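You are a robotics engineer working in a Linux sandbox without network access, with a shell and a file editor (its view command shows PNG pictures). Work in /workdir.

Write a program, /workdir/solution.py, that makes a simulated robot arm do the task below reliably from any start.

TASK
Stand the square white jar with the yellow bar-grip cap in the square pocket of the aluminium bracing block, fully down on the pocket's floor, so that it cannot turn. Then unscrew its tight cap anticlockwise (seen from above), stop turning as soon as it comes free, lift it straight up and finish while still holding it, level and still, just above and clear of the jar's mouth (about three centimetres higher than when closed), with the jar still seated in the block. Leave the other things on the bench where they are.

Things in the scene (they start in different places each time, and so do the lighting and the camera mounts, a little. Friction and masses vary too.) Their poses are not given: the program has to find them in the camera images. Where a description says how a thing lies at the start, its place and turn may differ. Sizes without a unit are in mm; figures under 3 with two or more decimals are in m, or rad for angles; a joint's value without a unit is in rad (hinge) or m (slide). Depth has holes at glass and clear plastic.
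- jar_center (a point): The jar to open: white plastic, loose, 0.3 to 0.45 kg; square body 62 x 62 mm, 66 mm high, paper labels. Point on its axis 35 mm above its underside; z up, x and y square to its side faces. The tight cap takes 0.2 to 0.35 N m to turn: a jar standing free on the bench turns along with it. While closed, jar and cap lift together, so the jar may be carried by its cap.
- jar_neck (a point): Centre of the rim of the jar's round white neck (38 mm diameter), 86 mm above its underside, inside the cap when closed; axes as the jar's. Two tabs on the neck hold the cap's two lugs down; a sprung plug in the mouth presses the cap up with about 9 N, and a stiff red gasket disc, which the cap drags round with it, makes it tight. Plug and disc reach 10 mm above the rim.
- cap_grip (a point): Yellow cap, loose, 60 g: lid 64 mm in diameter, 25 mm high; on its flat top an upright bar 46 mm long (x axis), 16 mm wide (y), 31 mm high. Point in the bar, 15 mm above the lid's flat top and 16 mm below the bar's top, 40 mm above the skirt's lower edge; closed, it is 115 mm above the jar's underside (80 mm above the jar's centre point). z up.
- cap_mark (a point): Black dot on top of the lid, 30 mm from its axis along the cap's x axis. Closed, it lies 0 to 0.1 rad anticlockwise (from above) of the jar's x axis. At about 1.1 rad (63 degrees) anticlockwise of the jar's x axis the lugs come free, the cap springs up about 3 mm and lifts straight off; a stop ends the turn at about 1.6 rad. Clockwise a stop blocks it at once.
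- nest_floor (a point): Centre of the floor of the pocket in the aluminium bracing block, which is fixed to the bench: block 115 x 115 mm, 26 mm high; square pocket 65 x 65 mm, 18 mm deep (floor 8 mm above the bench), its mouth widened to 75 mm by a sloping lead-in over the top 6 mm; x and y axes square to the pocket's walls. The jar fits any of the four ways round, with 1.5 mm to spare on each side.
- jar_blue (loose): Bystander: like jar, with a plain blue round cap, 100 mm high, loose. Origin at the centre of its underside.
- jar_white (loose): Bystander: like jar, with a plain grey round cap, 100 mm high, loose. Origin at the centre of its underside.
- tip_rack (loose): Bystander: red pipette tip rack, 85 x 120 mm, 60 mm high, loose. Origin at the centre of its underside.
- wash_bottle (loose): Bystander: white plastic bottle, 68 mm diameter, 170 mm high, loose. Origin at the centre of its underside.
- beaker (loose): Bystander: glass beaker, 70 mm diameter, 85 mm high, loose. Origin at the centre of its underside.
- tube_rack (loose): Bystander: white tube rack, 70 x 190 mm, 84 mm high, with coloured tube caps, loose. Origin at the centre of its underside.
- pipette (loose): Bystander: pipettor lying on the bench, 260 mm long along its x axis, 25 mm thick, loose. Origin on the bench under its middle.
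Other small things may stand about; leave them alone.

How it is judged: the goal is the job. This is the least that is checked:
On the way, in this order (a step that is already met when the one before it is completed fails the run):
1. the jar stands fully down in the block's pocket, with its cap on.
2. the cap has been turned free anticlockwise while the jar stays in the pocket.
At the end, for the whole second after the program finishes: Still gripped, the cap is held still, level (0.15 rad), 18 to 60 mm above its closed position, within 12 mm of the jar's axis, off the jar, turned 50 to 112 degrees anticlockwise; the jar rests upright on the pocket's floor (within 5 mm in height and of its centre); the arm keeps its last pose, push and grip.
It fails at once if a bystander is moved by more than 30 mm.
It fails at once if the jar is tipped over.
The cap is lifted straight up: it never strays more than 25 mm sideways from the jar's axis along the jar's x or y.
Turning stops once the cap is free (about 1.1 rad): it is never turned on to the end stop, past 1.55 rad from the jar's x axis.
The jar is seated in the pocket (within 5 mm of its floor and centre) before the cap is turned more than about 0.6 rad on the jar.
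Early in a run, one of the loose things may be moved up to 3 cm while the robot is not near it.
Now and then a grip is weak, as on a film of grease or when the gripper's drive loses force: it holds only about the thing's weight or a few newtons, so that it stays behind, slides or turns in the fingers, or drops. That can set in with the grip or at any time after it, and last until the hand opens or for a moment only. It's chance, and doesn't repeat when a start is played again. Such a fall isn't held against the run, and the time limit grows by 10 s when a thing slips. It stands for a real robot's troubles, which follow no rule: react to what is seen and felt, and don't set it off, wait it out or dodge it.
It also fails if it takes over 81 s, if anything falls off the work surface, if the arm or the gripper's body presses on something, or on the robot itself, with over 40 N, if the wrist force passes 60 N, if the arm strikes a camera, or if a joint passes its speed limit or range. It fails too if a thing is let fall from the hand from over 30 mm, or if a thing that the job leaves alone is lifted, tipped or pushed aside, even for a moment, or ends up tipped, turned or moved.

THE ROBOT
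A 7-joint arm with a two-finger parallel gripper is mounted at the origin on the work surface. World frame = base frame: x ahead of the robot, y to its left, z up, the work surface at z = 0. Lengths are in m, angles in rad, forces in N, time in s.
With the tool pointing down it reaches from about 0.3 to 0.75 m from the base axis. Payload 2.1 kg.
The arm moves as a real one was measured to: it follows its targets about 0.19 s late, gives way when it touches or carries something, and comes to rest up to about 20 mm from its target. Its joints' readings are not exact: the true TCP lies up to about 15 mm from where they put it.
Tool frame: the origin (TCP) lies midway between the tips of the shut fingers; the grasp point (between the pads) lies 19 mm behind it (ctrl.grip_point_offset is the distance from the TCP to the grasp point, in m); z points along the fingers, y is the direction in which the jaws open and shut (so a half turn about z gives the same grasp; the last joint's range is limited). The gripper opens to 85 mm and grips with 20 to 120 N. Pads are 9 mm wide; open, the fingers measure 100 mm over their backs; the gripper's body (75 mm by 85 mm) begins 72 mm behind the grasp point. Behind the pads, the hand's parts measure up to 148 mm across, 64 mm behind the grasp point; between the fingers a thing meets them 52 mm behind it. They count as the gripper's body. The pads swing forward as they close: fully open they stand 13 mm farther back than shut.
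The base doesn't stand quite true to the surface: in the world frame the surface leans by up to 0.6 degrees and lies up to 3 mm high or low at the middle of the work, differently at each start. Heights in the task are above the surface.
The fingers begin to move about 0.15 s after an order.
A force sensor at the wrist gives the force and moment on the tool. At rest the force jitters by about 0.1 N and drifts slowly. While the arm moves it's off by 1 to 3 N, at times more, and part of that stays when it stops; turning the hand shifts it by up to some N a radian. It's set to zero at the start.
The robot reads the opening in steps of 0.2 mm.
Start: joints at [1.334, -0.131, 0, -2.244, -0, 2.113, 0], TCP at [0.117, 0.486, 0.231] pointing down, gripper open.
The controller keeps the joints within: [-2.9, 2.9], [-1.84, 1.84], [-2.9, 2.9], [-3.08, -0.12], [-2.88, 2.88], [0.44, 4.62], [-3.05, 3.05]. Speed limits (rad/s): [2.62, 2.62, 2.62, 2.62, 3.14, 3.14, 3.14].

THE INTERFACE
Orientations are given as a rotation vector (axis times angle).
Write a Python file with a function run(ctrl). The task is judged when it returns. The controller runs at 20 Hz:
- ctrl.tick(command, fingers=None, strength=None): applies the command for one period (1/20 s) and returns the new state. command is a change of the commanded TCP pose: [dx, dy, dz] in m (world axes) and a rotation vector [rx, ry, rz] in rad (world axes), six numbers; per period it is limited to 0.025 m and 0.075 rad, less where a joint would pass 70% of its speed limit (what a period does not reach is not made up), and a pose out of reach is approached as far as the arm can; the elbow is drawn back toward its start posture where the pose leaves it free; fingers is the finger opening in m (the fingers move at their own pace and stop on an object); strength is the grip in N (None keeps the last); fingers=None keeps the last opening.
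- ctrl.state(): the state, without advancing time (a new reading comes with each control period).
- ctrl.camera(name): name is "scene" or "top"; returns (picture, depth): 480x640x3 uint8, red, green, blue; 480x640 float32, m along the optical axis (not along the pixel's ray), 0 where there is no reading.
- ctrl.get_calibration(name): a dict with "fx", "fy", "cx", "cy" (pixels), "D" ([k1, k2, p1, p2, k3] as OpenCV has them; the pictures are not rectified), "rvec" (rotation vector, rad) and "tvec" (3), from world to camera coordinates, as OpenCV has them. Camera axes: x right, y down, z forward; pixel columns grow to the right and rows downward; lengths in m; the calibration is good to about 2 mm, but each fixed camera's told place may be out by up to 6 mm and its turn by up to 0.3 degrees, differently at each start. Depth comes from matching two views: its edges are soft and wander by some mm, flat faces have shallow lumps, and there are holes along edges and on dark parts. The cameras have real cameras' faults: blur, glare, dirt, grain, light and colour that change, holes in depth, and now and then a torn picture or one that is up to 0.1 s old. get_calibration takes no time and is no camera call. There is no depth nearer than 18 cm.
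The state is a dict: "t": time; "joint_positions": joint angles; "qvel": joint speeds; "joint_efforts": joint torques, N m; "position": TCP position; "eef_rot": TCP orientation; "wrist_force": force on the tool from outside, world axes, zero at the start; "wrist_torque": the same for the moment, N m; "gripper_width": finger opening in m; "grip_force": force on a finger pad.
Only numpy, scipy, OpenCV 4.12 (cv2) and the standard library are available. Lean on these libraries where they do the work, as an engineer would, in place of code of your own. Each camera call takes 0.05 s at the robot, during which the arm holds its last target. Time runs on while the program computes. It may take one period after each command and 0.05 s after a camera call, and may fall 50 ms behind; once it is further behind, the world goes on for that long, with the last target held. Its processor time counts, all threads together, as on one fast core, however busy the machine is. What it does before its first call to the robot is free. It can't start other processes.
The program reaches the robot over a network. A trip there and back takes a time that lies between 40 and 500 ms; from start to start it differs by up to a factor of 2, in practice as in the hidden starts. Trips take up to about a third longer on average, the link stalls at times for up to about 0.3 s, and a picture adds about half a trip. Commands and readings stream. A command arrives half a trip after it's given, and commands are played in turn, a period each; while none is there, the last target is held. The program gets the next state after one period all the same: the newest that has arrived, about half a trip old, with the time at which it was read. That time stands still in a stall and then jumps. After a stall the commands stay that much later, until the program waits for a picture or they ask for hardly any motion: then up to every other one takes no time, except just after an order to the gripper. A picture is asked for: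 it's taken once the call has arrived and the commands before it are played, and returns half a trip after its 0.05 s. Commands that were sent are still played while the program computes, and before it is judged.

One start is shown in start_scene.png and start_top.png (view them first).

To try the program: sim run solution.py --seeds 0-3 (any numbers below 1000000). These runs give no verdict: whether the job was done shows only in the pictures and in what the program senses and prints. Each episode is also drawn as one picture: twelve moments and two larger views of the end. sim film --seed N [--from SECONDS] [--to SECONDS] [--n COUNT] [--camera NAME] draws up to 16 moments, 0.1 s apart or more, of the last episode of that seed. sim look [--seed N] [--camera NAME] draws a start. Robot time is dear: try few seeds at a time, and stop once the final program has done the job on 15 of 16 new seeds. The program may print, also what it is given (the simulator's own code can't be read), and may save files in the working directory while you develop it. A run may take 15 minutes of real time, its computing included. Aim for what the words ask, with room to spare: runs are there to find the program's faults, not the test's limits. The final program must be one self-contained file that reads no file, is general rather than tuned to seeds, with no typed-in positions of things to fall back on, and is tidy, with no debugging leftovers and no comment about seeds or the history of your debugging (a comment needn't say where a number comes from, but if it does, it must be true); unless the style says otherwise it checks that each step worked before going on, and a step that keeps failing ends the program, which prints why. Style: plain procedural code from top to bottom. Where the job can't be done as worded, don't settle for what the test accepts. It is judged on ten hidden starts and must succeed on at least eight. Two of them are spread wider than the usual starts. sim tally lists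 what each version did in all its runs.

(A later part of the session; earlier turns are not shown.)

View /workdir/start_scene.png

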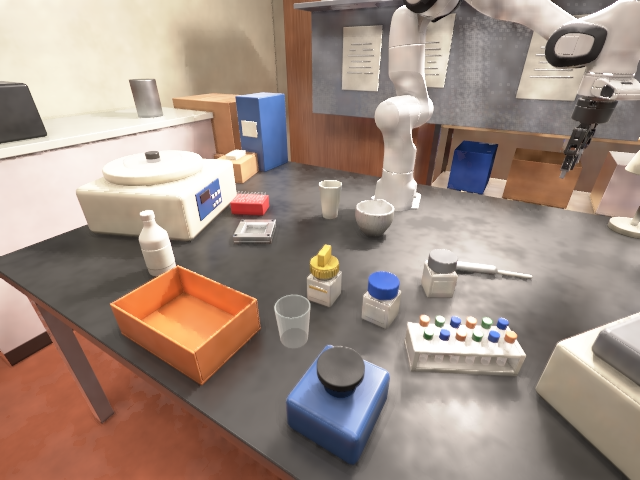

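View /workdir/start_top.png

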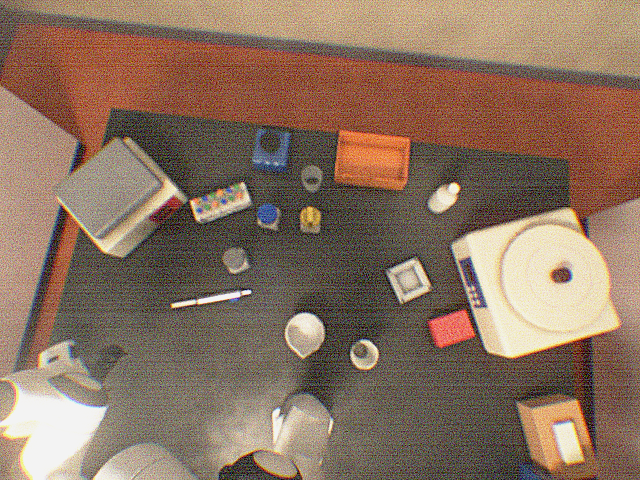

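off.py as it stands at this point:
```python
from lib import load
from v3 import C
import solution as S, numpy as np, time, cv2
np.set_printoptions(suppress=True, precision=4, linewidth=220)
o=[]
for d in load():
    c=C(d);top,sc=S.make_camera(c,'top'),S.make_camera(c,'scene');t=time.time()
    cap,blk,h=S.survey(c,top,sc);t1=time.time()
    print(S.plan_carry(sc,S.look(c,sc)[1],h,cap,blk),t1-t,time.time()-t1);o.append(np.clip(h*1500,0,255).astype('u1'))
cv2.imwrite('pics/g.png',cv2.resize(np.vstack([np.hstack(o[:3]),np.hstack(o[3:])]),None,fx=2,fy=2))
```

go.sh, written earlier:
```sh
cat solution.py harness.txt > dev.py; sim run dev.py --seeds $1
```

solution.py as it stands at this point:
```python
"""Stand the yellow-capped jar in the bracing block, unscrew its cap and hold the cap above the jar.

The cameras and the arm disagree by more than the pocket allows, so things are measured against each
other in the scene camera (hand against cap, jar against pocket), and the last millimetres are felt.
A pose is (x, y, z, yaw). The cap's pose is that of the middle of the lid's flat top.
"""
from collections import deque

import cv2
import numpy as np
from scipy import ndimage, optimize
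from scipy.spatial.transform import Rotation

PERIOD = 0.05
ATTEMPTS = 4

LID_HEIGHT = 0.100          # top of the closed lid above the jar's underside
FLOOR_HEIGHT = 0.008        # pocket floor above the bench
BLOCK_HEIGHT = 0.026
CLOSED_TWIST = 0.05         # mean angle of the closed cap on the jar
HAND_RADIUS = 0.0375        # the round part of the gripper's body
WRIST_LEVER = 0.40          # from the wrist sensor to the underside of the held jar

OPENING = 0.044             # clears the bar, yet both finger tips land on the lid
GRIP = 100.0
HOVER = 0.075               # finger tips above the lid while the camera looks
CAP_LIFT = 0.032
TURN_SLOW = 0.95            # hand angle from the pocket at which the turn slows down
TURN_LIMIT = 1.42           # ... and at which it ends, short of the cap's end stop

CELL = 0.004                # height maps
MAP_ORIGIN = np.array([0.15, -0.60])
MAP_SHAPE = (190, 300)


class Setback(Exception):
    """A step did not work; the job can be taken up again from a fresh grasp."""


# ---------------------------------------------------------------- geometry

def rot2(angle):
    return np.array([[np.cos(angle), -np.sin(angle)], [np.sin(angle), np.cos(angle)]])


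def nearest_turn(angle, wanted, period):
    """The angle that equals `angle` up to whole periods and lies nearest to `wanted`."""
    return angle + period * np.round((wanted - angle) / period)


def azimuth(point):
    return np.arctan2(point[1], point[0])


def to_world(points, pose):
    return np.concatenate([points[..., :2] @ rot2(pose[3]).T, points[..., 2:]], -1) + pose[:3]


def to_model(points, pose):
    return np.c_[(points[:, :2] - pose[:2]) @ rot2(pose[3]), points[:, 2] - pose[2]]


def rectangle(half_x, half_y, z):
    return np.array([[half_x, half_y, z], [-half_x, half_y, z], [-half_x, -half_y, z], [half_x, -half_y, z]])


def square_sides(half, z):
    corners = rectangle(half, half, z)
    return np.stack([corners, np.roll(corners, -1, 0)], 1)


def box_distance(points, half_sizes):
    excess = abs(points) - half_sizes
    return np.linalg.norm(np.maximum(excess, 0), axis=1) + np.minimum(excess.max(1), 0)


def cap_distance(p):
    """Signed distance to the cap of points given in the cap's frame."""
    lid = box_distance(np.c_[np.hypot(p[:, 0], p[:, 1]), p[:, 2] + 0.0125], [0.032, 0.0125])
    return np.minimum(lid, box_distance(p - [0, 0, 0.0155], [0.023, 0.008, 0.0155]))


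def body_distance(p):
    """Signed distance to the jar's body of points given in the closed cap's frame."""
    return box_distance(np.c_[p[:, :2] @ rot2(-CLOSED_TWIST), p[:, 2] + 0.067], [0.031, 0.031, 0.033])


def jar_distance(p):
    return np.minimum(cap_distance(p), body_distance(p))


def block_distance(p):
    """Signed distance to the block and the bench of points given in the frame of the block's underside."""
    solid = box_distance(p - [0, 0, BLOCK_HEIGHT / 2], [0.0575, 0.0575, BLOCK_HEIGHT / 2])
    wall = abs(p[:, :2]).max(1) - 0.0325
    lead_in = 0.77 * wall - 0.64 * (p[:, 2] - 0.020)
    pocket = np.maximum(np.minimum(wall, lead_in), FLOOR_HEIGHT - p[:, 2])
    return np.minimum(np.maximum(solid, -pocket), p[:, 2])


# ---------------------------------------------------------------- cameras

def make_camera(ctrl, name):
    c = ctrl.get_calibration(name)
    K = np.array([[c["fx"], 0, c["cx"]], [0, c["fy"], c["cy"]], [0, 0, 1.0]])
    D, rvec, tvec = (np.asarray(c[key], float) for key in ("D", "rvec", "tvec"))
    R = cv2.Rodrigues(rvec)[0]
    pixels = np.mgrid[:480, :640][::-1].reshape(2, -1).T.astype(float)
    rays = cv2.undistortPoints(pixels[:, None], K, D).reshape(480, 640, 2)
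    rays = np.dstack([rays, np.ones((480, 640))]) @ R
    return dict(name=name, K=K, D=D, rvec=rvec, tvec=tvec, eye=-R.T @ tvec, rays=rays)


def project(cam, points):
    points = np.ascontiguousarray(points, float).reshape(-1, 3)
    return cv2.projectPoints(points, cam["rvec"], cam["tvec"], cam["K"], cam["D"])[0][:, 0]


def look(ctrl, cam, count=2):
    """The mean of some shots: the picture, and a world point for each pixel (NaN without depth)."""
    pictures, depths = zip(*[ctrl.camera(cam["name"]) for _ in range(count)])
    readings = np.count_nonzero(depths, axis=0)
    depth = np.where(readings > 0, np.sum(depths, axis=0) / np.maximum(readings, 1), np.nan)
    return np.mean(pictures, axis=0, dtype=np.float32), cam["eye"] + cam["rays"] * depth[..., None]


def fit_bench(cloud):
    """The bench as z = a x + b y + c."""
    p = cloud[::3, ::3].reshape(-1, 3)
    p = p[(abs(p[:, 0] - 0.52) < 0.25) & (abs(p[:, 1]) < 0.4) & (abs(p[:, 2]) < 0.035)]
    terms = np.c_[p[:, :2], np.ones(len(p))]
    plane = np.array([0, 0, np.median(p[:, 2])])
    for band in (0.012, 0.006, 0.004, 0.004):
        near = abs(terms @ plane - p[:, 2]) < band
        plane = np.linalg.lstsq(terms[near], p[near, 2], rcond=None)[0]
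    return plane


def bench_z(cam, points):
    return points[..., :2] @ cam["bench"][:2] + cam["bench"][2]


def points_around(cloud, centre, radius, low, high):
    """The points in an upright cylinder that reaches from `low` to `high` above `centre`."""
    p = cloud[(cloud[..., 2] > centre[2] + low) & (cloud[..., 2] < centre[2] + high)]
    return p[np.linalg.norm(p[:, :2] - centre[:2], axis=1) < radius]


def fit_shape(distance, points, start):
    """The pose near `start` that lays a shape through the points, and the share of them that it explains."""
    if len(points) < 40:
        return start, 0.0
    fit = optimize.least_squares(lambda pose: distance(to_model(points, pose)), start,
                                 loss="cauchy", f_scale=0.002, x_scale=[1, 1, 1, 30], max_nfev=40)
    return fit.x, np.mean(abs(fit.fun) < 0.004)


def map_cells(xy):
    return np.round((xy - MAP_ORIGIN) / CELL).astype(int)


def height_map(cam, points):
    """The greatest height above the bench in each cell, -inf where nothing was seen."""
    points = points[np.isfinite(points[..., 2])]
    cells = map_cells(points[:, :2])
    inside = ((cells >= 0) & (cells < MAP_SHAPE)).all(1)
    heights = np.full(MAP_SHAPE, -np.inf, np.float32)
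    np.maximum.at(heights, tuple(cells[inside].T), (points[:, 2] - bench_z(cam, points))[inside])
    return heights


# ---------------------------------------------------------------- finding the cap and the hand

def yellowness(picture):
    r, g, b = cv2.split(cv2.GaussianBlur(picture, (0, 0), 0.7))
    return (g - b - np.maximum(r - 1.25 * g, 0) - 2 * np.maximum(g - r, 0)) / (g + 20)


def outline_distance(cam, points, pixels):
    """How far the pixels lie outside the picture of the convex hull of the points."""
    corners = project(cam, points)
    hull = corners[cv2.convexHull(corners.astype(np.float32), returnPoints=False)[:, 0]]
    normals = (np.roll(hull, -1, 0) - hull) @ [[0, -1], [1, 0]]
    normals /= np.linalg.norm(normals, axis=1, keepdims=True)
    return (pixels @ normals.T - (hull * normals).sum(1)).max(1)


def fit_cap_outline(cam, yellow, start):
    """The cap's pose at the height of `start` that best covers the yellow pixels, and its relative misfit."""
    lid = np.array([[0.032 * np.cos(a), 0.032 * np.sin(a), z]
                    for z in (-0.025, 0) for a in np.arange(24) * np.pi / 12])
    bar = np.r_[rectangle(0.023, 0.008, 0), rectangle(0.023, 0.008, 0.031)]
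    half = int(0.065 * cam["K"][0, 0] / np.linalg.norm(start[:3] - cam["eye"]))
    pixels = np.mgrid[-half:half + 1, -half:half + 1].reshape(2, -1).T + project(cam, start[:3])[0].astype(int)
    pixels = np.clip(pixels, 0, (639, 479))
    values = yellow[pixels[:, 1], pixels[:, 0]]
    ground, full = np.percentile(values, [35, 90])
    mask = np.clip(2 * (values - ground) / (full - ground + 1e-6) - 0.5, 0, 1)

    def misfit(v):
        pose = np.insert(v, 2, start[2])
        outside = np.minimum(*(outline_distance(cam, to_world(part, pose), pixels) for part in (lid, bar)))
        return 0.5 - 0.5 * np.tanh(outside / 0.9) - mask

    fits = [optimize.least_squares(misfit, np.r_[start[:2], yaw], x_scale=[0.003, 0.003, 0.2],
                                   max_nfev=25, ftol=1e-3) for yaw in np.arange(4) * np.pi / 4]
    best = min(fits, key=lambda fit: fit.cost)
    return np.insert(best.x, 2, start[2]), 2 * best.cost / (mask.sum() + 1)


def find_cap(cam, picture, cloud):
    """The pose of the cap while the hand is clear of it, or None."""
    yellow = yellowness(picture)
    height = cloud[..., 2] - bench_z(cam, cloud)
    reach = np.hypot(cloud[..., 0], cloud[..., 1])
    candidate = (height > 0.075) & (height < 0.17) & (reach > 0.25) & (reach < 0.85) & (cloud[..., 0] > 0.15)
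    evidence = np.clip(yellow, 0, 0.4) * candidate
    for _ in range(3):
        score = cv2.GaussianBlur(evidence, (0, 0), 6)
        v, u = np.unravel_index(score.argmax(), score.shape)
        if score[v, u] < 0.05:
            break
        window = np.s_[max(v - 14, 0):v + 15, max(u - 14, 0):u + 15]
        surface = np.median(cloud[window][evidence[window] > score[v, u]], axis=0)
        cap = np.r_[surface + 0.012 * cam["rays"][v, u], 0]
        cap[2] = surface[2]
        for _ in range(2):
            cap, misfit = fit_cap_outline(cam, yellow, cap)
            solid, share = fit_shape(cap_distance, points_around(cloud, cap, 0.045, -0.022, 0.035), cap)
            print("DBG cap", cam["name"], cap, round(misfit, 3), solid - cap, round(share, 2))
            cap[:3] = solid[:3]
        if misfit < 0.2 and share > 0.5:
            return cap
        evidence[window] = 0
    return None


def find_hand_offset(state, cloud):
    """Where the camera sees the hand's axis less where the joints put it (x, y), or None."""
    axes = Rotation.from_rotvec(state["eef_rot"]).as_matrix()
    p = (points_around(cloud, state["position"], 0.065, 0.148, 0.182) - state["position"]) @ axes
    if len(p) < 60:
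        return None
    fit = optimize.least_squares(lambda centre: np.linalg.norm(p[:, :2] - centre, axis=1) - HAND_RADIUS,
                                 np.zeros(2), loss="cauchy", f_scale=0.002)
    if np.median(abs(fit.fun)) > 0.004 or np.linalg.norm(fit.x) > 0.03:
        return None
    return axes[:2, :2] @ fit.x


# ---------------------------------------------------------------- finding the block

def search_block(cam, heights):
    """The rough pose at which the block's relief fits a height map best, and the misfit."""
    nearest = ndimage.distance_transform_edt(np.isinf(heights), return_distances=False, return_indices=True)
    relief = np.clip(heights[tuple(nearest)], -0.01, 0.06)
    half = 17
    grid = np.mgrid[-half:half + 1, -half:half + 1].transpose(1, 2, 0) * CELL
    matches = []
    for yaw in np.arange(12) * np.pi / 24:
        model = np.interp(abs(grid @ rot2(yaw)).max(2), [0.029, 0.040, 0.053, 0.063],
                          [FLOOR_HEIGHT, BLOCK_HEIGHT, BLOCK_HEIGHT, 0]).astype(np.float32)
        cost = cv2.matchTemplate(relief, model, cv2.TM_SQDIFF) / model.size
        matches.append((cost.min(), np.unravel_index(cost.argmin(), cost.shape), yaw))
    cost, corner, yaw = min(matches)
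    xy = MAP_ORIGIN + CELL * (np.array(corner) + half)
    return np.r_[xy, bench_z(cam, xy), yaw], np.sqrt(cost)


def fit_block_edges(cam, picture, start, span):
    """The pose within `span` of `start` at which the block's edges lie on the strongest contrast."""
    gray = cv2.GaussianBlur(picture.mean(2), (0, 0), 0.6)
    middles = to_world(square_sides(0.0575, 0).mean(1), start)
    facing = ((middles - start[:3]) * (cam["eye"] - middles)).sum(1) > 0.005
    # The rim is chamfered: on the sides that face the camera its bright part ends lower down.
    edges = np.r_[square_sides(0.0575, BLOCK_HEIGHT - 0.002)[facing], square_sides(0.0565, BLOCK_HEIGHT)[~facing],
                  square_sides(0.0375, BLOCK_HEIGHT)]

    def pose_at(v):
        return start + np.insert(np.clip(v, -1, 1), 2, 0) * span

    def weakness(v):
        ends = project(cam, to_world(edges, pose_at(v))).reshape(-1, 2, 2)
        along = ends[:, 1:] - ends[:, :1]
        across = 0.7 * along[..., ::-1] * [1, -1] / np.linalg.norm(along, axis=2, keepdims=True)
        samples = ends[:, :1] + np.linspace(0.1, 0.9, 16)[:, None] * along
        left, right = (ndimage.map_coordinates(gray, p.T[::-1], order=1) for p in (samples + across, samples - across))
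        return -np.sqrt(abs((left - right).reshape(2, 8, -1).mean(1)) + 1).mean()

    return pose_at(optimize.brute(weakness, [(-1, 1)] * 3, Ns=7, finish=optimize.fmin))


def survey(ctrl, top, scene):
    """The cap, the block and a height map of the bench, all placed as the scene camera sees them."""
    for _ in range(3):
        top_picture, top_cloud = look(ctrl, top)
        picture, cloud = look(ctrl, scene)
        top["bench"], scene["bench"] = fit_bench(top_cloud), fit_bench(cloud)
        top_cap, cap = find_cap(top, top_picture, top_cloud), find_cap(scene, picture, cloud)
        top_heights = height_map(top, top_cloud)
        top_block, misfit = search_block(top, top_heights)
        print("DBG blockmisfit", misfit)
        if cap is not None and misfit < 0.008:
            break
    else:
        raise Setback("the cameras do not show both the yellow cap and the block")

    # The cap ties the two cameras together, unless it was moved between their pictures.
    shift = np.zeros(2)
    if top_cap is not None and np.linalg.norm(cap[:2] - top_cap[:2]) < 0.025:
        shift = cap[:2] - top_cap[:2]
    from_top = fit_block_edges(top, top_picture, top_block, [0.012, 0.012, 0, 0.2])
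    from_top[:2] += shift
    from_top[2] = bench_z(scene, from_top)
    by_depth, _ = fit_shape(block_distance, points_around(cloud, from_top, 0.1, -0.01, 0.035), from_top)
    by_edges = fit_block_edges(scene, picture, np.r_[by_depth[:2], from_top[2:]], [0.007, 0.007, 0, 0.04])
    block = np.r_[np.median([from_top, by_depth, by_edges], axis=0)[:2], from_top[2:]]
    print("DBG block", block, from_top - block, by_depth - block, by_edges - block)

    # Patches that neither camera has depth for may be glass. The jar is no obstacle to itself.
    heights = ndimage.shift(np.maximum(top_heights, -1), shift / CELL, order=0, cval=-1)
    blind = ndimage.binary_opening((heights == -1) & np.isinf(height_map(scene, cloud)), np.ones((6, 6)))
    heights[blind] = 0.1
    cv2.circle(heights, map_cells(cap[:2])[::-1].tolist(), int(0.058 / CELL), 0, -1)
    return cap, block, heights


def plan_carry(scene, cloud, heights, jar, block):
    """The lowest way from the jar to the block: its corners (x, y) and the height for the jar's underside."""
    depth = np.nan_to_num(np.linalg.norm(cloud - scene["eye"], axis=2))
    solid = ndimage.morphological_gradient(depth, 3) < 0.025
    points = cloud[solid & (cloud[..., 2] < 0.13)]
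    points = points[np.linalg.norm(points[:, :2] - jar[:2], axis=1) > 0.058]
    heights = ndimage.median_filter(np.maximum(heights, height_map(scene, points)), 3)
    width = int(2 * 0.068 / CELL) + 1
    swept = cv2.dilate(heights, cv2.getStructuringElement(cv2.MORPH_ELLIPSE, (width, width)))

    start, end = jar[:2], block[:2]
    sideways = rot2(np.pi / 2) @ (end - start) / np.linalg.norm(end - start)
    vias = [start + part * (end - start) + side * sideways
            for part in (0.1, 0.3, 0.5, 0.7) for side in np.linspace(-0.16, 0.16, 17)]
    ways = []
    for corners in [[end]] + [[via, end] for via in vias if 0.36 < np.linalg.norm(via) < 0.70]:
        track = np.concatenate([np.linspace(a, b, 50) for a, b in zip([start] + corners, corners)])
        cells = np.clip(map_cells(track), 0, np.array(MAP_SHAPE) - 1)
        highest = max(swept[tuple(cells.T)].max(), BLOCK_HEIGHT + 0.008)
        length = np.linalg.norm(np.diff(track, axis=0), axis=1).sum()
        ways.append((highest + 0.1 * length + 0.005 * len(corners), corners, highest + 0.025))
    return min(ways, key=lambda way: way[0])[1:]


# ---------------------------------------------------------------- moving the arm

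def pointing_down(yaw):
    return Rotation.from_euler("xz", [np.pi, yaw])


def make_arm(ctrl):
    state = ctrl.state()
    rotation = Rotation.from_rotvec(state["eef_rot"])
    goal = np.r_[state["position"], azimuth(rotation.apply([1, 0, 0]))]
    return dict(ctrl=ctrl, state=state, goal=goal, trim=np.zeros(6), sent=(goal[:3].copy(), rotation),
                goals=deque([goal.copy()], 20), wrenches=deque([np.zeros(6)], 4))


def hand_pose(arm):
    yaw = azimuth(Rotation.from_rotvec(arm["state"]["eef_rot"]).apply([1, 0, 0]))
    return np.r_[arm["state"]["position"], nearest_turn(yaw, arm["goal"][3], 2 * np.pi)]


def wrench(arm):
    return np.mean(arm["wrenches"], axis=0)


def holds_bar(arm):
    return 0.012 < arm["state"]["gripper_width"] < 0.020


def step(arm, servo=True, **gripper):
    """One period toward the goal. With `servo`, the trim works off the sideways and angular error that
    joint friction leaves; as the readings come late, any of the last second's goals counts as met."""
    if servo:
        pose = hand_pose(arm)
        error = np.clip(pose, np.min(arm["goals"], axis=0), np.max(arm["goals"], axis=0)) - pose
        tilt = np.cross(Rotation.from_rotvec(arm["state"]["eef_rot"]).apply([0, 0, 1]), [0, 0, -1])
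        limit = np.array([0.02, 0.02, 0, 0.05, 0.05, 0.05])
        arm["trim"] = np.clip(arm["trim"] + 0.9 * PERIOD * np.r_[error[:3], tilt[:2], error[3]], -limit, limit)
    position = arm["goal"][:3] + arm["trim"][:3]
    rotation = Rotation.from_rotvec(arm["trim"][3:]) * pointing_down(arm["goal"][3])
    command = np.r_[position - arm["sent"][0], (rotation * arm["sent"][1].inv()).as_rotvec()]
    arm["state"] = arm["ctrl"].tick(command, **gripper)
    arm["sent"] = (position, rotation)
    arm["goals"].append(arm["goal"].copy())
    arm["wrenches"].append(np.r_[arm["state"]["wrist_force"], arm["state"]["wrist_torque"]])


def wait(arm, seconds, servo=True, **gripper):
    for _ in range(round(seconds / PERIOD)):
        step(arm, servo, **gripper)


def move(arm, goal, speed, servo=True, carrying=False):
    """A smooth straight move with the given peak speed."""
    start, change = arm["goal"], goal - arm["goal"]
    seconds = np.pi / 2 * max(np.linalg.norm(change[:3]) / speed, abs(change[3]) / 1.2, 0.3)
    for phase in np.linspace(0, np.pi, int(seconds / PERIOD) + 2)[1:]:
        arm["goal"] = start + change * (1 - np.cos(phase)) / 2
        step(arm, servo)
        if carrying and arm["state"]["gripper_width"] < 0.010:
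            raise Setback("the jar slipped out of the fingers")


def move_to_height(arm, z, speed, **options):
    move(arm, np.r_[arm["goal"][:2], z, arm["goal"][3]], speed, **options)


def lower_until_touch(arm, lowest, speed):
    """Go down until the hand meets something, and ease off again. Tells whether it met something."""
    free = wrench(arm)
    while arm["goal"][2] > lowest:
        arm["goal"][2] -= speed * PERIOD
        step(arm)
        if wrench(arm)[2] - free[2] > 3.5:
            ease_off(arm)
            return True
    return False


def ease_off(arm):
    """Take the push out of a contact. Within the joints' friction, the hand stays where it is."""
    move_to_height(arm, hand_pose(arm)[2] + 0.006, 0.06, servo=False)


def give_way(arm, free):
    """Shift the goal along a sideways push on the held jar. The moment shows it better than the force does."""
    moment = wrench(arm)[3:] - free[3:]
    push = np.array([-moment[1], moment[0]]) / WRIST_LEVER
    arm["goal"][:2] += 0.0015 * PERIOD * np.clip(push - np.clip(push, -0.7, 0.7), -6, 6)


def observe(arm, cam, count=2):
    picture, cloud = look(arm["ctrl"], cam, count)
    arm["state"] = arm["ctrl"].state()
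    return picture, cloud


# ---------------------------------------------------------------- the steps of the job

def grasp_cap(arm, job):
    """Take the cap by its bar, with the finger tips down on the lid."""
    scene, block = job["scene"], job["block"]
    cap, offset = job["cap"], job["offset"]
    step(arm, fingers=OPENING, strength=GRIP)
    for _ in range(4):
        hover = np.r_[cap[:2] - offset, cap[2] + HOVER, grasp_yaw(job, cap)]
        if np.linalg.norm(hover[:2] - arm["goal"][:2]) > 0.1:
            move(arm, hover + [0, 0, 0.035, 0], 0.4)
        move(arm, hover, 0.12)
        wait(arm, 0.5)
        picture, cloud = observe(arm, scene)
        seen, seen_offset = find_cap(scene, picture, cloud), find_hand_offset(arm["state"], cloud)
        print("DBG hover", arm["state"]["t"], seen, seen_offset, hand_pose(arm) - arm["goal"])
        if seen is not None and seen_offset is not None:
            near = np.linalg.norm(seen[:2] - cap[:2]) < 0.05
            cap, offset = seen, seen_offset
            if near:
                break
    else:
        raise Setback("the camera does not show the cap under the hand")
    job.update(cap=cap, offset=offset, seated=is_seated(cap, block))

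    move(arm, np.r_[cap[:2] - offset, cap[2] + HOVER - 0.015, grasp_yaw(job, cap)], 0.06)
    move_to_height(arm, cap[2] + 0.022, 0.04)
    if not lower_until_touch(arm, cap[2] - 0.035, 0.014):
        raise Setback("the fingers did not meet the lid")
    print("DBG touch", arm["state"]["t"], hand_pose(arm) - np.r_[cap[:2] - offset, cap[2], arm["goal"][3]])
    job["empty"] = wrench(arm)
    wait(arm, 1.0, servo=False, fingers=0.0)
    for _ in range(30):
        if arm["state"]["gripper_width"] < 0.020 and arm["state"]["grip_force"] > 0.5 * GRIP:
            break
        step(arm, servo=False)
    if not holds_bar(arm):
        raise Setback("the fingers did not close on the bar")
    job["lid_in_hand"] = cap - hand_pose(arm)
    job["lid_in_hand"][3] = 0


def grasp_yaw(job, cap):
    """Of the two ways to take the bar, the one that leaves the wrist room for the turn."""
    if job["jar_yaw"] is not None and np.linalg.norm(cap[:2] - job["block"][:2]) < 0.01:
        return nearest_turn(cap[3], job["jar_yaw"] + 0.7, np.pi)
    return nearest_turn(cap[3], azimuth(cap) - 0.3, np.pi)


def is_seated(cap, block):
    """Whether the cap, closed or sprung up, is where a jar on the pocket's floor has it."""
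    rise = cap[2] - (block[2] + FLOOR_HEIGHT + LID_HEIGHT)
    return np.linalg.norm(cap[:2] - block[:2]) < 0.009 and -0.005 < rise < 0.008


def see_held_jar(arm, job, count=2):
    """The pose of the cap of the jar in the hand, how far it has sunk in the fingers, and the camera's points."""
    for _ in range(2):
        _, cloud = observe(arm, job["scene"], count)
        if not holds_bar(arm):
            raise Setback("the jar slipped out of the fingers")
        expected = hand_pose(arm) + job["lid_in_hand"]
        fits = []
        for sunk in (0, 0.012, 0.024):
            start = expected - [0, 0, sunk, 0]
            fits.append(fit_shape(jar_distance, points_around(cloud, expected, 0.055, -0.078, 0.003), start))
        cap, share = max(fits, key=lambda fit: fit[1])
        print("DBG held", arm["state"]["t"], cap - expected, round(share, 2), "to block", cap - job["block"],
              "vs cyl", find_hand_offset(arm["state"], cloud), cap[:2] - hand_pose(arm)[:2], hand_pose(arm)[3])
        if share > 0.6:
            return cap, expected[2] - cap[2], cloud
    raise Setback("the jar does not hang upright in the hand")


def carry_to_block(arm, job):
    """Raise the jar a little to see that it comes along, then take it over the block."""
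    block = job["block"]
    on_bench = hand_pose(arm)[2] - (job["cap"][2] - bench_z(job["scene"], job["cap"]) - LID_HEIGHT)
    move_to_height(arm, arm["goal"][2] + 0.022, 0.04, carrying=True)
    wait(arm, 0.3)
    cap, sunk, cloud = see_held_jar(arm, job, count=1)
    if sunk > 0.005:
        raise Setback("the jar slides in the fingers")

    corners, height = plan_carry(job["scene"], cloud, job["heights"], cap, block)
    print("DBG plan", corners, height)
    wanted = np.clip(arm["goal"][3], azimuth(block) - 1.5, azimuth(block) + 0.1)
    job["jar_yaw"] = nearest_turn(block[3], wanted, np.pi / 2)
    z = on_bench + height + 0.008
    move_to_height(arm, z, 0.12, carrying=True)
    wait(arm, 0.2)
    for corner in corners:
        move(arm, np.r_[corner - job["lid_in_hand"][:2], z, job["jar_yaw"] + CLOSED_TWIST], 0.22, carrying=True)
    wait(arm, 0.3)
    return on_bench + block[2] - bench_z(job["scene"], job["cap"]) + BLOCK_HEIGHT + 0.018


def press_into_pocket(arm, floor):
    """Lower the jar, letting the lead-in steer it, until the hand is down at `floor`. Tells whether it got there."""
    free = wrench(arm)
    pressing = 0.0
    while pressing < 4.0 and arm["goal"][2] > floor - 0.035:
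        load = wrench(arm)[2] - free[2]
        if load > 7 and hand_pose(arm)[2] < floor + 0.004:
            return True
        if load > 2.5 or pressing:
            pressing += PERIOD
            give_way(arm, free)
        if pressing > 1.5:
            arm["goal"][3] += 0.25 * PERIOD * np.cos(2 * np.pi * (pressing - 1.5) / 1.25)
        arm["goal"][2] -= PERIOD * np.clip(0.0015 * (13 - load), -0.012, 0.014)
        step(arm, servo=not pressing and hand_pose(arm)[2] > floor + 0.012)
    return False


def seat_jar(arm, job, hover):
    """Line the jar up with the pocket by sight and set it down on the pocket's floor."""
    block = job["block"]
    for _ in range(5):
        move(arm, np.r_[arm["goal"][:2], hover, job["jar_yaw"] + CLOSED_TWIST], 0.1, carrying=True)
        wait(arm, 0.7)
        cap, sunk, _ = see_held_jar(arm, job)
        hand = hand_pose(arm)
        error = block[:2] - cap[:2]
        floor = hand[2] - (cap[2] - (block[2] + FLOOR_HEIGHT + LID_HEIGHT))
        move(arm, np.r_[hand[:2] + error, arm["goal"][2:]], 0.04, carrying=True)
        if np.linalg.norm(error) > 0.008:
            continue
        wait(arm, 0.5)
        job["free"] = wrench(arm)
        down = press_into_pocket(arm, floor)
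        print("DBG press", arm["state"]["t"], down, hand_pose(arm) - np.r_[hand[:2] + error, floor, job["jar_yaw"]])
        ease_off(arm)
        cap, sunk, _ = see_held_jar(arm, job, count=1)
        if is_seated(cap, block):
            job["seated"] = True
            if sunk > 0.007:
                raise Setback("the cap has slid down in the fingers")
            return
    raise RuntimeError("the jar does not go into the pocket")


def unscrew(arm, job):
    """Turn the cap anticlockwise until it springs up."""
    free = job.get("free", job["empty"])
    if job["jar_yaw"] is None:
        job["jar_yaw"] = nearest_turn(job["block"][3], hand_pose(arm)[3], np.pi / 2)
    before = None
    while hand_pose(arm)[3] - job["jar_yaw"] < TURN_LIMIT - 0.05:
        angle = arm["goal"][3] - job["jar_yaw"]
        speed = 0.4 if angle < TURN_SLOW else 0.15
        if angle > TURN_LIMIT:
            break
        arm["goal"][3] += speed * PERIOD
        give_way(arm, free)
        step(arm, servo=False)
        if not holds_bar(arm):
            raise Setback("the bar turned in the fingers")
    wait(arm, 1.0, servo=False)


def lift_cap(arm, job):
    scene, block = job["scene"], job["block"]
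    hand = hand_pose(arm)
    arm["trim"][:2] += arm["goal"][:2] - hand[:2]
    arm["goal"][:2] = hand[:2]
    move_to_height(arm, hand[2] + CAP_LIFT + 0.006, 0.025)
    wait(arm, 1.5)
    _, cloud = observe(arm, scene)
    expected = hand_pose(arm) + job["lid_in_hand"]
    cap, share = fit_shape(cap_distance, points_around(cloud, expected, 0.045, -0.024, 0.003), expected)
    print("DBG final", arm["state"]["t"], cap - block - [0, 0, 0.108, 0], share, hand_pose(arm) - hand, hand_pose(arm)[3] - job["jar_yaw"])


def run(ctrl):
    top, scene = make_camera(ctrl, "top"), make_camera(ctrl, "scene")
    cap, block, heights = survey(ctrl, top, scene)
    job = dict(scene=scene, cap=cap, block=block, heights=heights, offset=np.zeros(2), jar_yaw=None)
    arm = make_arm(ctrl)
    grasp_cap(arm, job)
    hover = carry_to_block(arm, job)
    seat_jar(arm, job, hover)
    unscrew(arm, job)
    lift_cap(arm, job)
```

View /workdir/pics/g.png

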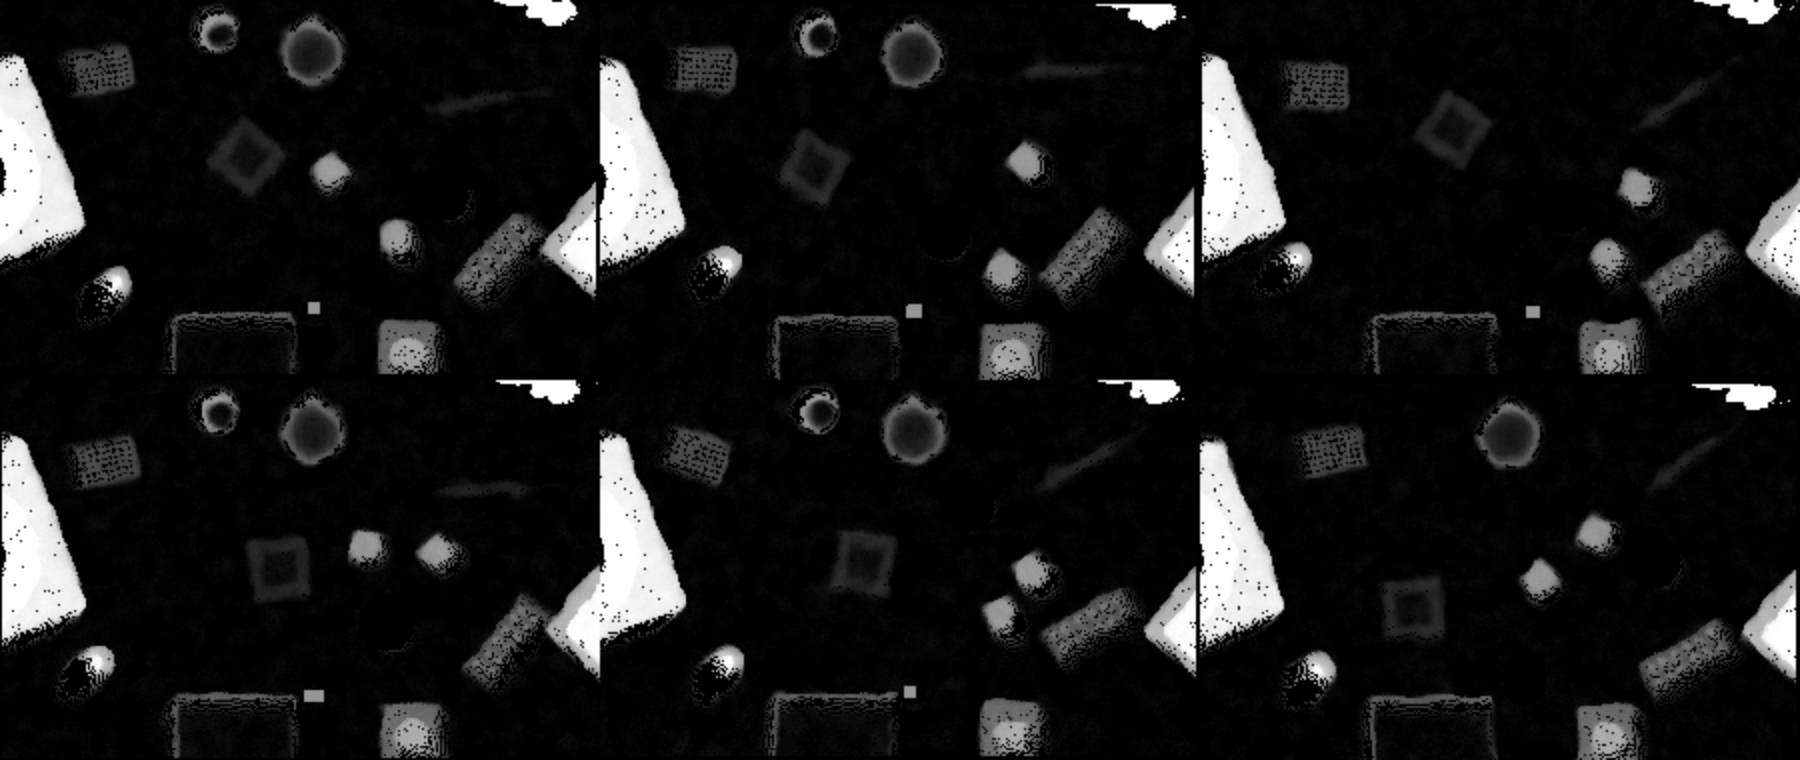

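```bash
cd /workdir; python3 - <<'E'
s=open('solution.py').read()
s=s.replace("""    # Patches that neither camera has depth for may be glass. The jar is no obstacle to itself.
    heights = ndimage.shift(np.maximum(top_heights, -1), shift / CELL, order=0, cval=-1)
    blind = ndimage.binary_opening((heights == -1) & np.isinf(height_map(scene, cloud)), np.ones((6, 6)))
    heights[blind] = 0.1
    cv2.circle(heights, map_cells(cap[:2])[::-1].tolist(), int(0.058 / CELL), 0, -1)
""","""    heights = ndimage.shift(np.maximum(top_heights, 0), shift / CELL, order=0)
    cv2.circle(heights, map_cells(cap[:2])[::-1].tolist(), int(0.058 / CELL), 0, -1)   # the jar is no obstacle
""")
s=s.replace("""    heights = ndimage.median_filter(np.maximum(heights, height_map(scene, points)), 3)
""","""    # A large hole in the depth is taken for glassware: it is placed at half its height and marked as 0.1 m high.
    rays = scene["rays"][ndimage.minimum_filter(depth == 0, 13)]
    glass = scene["eye"] + rays * (0.04 - scene["eye"][2]) / rays[:, 2:] + [0, 0, 0.06]
    heights = np.maximum(ndimage.median_filter(np.maximum(heights, height_map(scene, points)), 3),
                         ndimage.maximum_filter(height_map(scene, glass), 7))
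""")
s=s.replace("""            cap[:3] = solid[:3]
        if misfit""","""            cap[:3] += (cap[:3] - cam["eye"]) * (solid[2] - cap[2]) / (cap[2] - cam["eye"][2])
        if misfit""")
s=s.replace("""            print("DBG cap", cam["name"], cap, round(misfit, 3), solid - cap, round(share, 2))
""","").replace("""        if misfit < 0.2 and""","""        print("DBG cap", cam["name"], cap, round(misfit, 3), solid - cap, round(share, 2))
        if misfit < 0.2 and""")
open('solution.py','w').write(s)
E
python3 off.py | grep array; bash go.sh 0-2
```

```text
([array([ 0.4577, -0.1076])], np.float32(0.131263)) 0.5254616737365723 0.07057762145996094
([array([ 0.4844, -0.1751])], 0.059000000000000004) 0.6169719696044922 0.0708770751953125
([array([ 0.4096, -0.087 ])], 0.059000000000000004) 0.537787675857544 0.07046151161193848
([array([ 0.5295, -0.043 ])], 0.059000000000000004) 0.6412229537963867 0.07200980186462402
([array([ 0.5147, -0.0746])], 0.059000000000000004) 0.5572009086608887 0.07280468940734863
([array([ 0.6065, -0.1715])], np.float32(0.12851569)) 0.6033272743225098 0.07084155082702637
seed 0: ran (40.21 s, 1.03 s of it while the program computed)
  peaks (forces smoothed over 0.04 s; joint_speed as a share of its limit): {'wrist_N': 10.21, 'joint_speed': 0.18}
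  printed:
    DBG cap top [0.5462 0.2855 0.106  0.7849] 0.041 [-0.0018 -0.0036  0.      0.1907] 0.8
    DBG cap scene [0.5328 0.2794 0.108  0.8485] 0.017 [0.0022 0.0005 0.     0.0971] 0.97
    DBG blockmisfit 0.00390847
    DBG block [ 0.4577 -0.1071  0.006   0.913 ] [-0.0034 -0.0026  0.      0.    ] [ 0.      0.     -0.0001 -0.0251] [ 0.      0.0014  0.     -0.0084]
    DBG cap scene [0.5342 0.2796 0.1087 0.8458] 0.02 [0.0007 0.0005 0.     0.1077] 0.97
    DBG hover 5.9417 [0.5342 0.2796 0.1087 0.8458] [-0.0054 -0.0025] [-0.0055 -0.0021 -0.0031 -0.0051]
    DBG touch 10.9583 [ 0.0001 -0.0001 -0.      0.0114]
    DBG held 13.6417 [-0.0006  0.0052 -0.0003 -0.0136] 0.98 to block [ 0.0745  0.3948  0.1109 -0.0698] vs cyl [-0.0061 -0.0024] [-0.0086  0.0038] 0.8568394283514994
    DBG plan [array([ 0.4577, -0.1071])] 0.12923703
    DBG held 21.8083 [ 0.0001 -0.0005  0.0005  0.0619] 0.97 to block [-0.0031  0.      0.1371 -1.4695] vs cyl [-0.0064 -0.0015] [-0.0078 -0.0019] -0.6183988467538262
    DBG press 26.5 True [ 0.0034 -0.0019 -0.0002  0.0503]
    DBG held 27.6583 [-0.0004  0.0013  0.0005 -0.0183] 0.94 to block [ 0.0032 -0.0003  0.108  -1.5387] vs cyl [-0.0049 -0.0033] [-0.0084 -0.0001] -0.6072724006635061
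    DBG final 38.7667 [-0.0009  0.0011  0.0344  0.2355] 0.9733333333333334 [-0.0009  0.0012  0.0308  0.0215] 1.4294123596872679
    LOG 32676 38.7667
seed 1: ran (45.39 s, 1.43 s of it while the program computed)
  peaks (forces smoothed over 0.04 s; joint_speed as a share of its limit): {'wrist_N': 11.74, 'joint_speed': 0.2}
  printed:
    DBG cap top [ 0.6047  0.0975  0.0971 -0.0516] 0.076 [-0.0012  0.001   0.      1.3218] 0.8
    DBG cap scene [0.6088 0.0845 0.0981 1.5674] 0.01 [0.0028 0.0016 0.     0.0544] 0.99
    DBG blockmisfit 0.0047997003
    DBG block [ 0.4844 -0.1752  0.0002  1.0361] [-0.005  -0.0038  0.      0.    ] [ 0.      0.     -0.0003 -0.0083] [ 0.0008  0.0009  0.     -0.0044]
    DBG cap scene [0.609  0.0847 0.0981 1.5607] 0.01 [0.0025 0.0012 0.     0.0802] 0.96
    DBG hover 8.7 [0.609  0.0847 0.0981 1.5607] [ 0.0013 -0.0022] [-0.0063 -0.002  -0.0046  0.0202]
    DBG touch 13.5083 [ 0.     -0.      0.0058 -0.0002]
    DBG held 16.2833 [-0.0018  0.0019  0.0011  0.1048] 0.97 to block [ 0.1207  0.2627  0.1074 -2.5115] vs cyl [ 0.0007 -0.0021] [-0.0038 -0.0002] -1.5802439937063217
    DBG plan [array([ 0.4844, -0.1752])] 0.059000000000000004
    DBG held 21.9333 [0.0011 0.0042 0.0006 0.1222] 0.95 to block [-0.005   0.0074  0.1369 -2.9834] vs cyl [ 0.0019 -0.0013] [-0.0009  0.0022] -2.0694528804579067
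    DBG held 24.8 [0.0003 0.0047 0.0007 0.135 ] 0.94 to block [ 0.0002  0.0016  0.1352 -2.9566] vs cyl [ 0.0022 -0.002 ] [-0.0018  0.0027] -2.055495969938089
    DBG press 31.7833 False [ 0.0086 -0.0064  0.0081  0.0654]
    DBG held 33.0083 [-0.0004  0.0056  0.0008  0.0372] 0.89 to block [ 0.0031 -0.0027  0.1074 -3.0331] vs cyl [0.0021 0.0002] [-0.0024  0.0035] -2.0341540004761867
    DBG final 43.875 [ 0.0054 -0.0034  0.0359 -1.6089] 0.9705882352941176 [-0.0017  0.0008  0.0322  0.0243] 1.4393425685794772
    LOG 21019 43.875
seed 2: ran (38.31 s, 1.16 s of it while the program computed)
  peaks (forces smoothed over 0.04 s; joint_speed as a share of its limit): {'wrist_N': 8.37, 'joint_speed': 0.19}
  printed:
    DBG cap top [0.5695 0.1277 0.107  0.8576] 0.063 [-0.0002  0.0008  0.     -0.4425] 0.79
    DBG cap scene [0.5597 0.1297 0.0971 3.4258] 0.023 [ 0.0002 -0.0014  0.      0.2661] 0.96
    DBG blockmisfit 0.0044169673
    DBG block [ 0.4099 -0.0873 -0.0049  0.9467] [-0.0027 -0.0025  0.      0.    ] [ 0.      0.     -0.0002  0.032 ] [0.0023 0.0018 0.     0.    ]
    DBG cap scene [0.5593 0.1297 0.0969 0.2788] 0.024 [ 0.001  -0.0001  0.      0.2216] 0.95
    DBG hover 6.7917 [0.5593 0.1297 0.0969 0.2788] [-0.0023  0.0023] [-0.0058 -0.0015 -0.0034 -0.0045]
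    DBG touch 11.425 [-0.0001  0.0015  0.0073 -0.0035]
    DBG held 14.175 [ 0.0015  0.0049 -0.0005 -0.0229] 0.96 to block [ 0.1506  0.2228  0.1095 -0.6769] vs cyl [-0.0042  0.0035] [-0.0021  0.0062] 0.292695118171279
    DBG plan [array([ 0.4099, -0.0873])] 0.059000000000000004
    DBG held 19.775 [ 0.0033  0.0025 -0.0002  0.013 ] 0.93 to block [-0.0042  0.0016  0.1368 -1.4994] vs cyl [-0.0022  0.0029] [-0.0003  0.0037] -0.5656449780540445
    DBG press 24.3167 True [ 0.0041 -0.0016 -0.0016  0.037 ]
    DBG held 25.3667 [0.0007 0.004  0.0011 0.0746] 0.9 to block [ 0.0018 -0.0003  0.1077 -1.4596] vs cyl [-0.0048  0.0033] [-0.0029  0.0053] -0.5875147742767672
    DBG final 36.775 [-0.0022  0.0015  0.0342 -0.9277] 0.9191919191919192 [-0.0013 -0.0004  0.032   0.039 ] 1.4321416799106679
    LOG 42854 36.775
seed 0 drawn, picture: /workdir/pics/film_11_0.png
seed 1 drawn, picture: /workdir/pics/film_11_1.png
seed 2 drawn, picture: /workdir/pics/film_11_2.png
3 run
```

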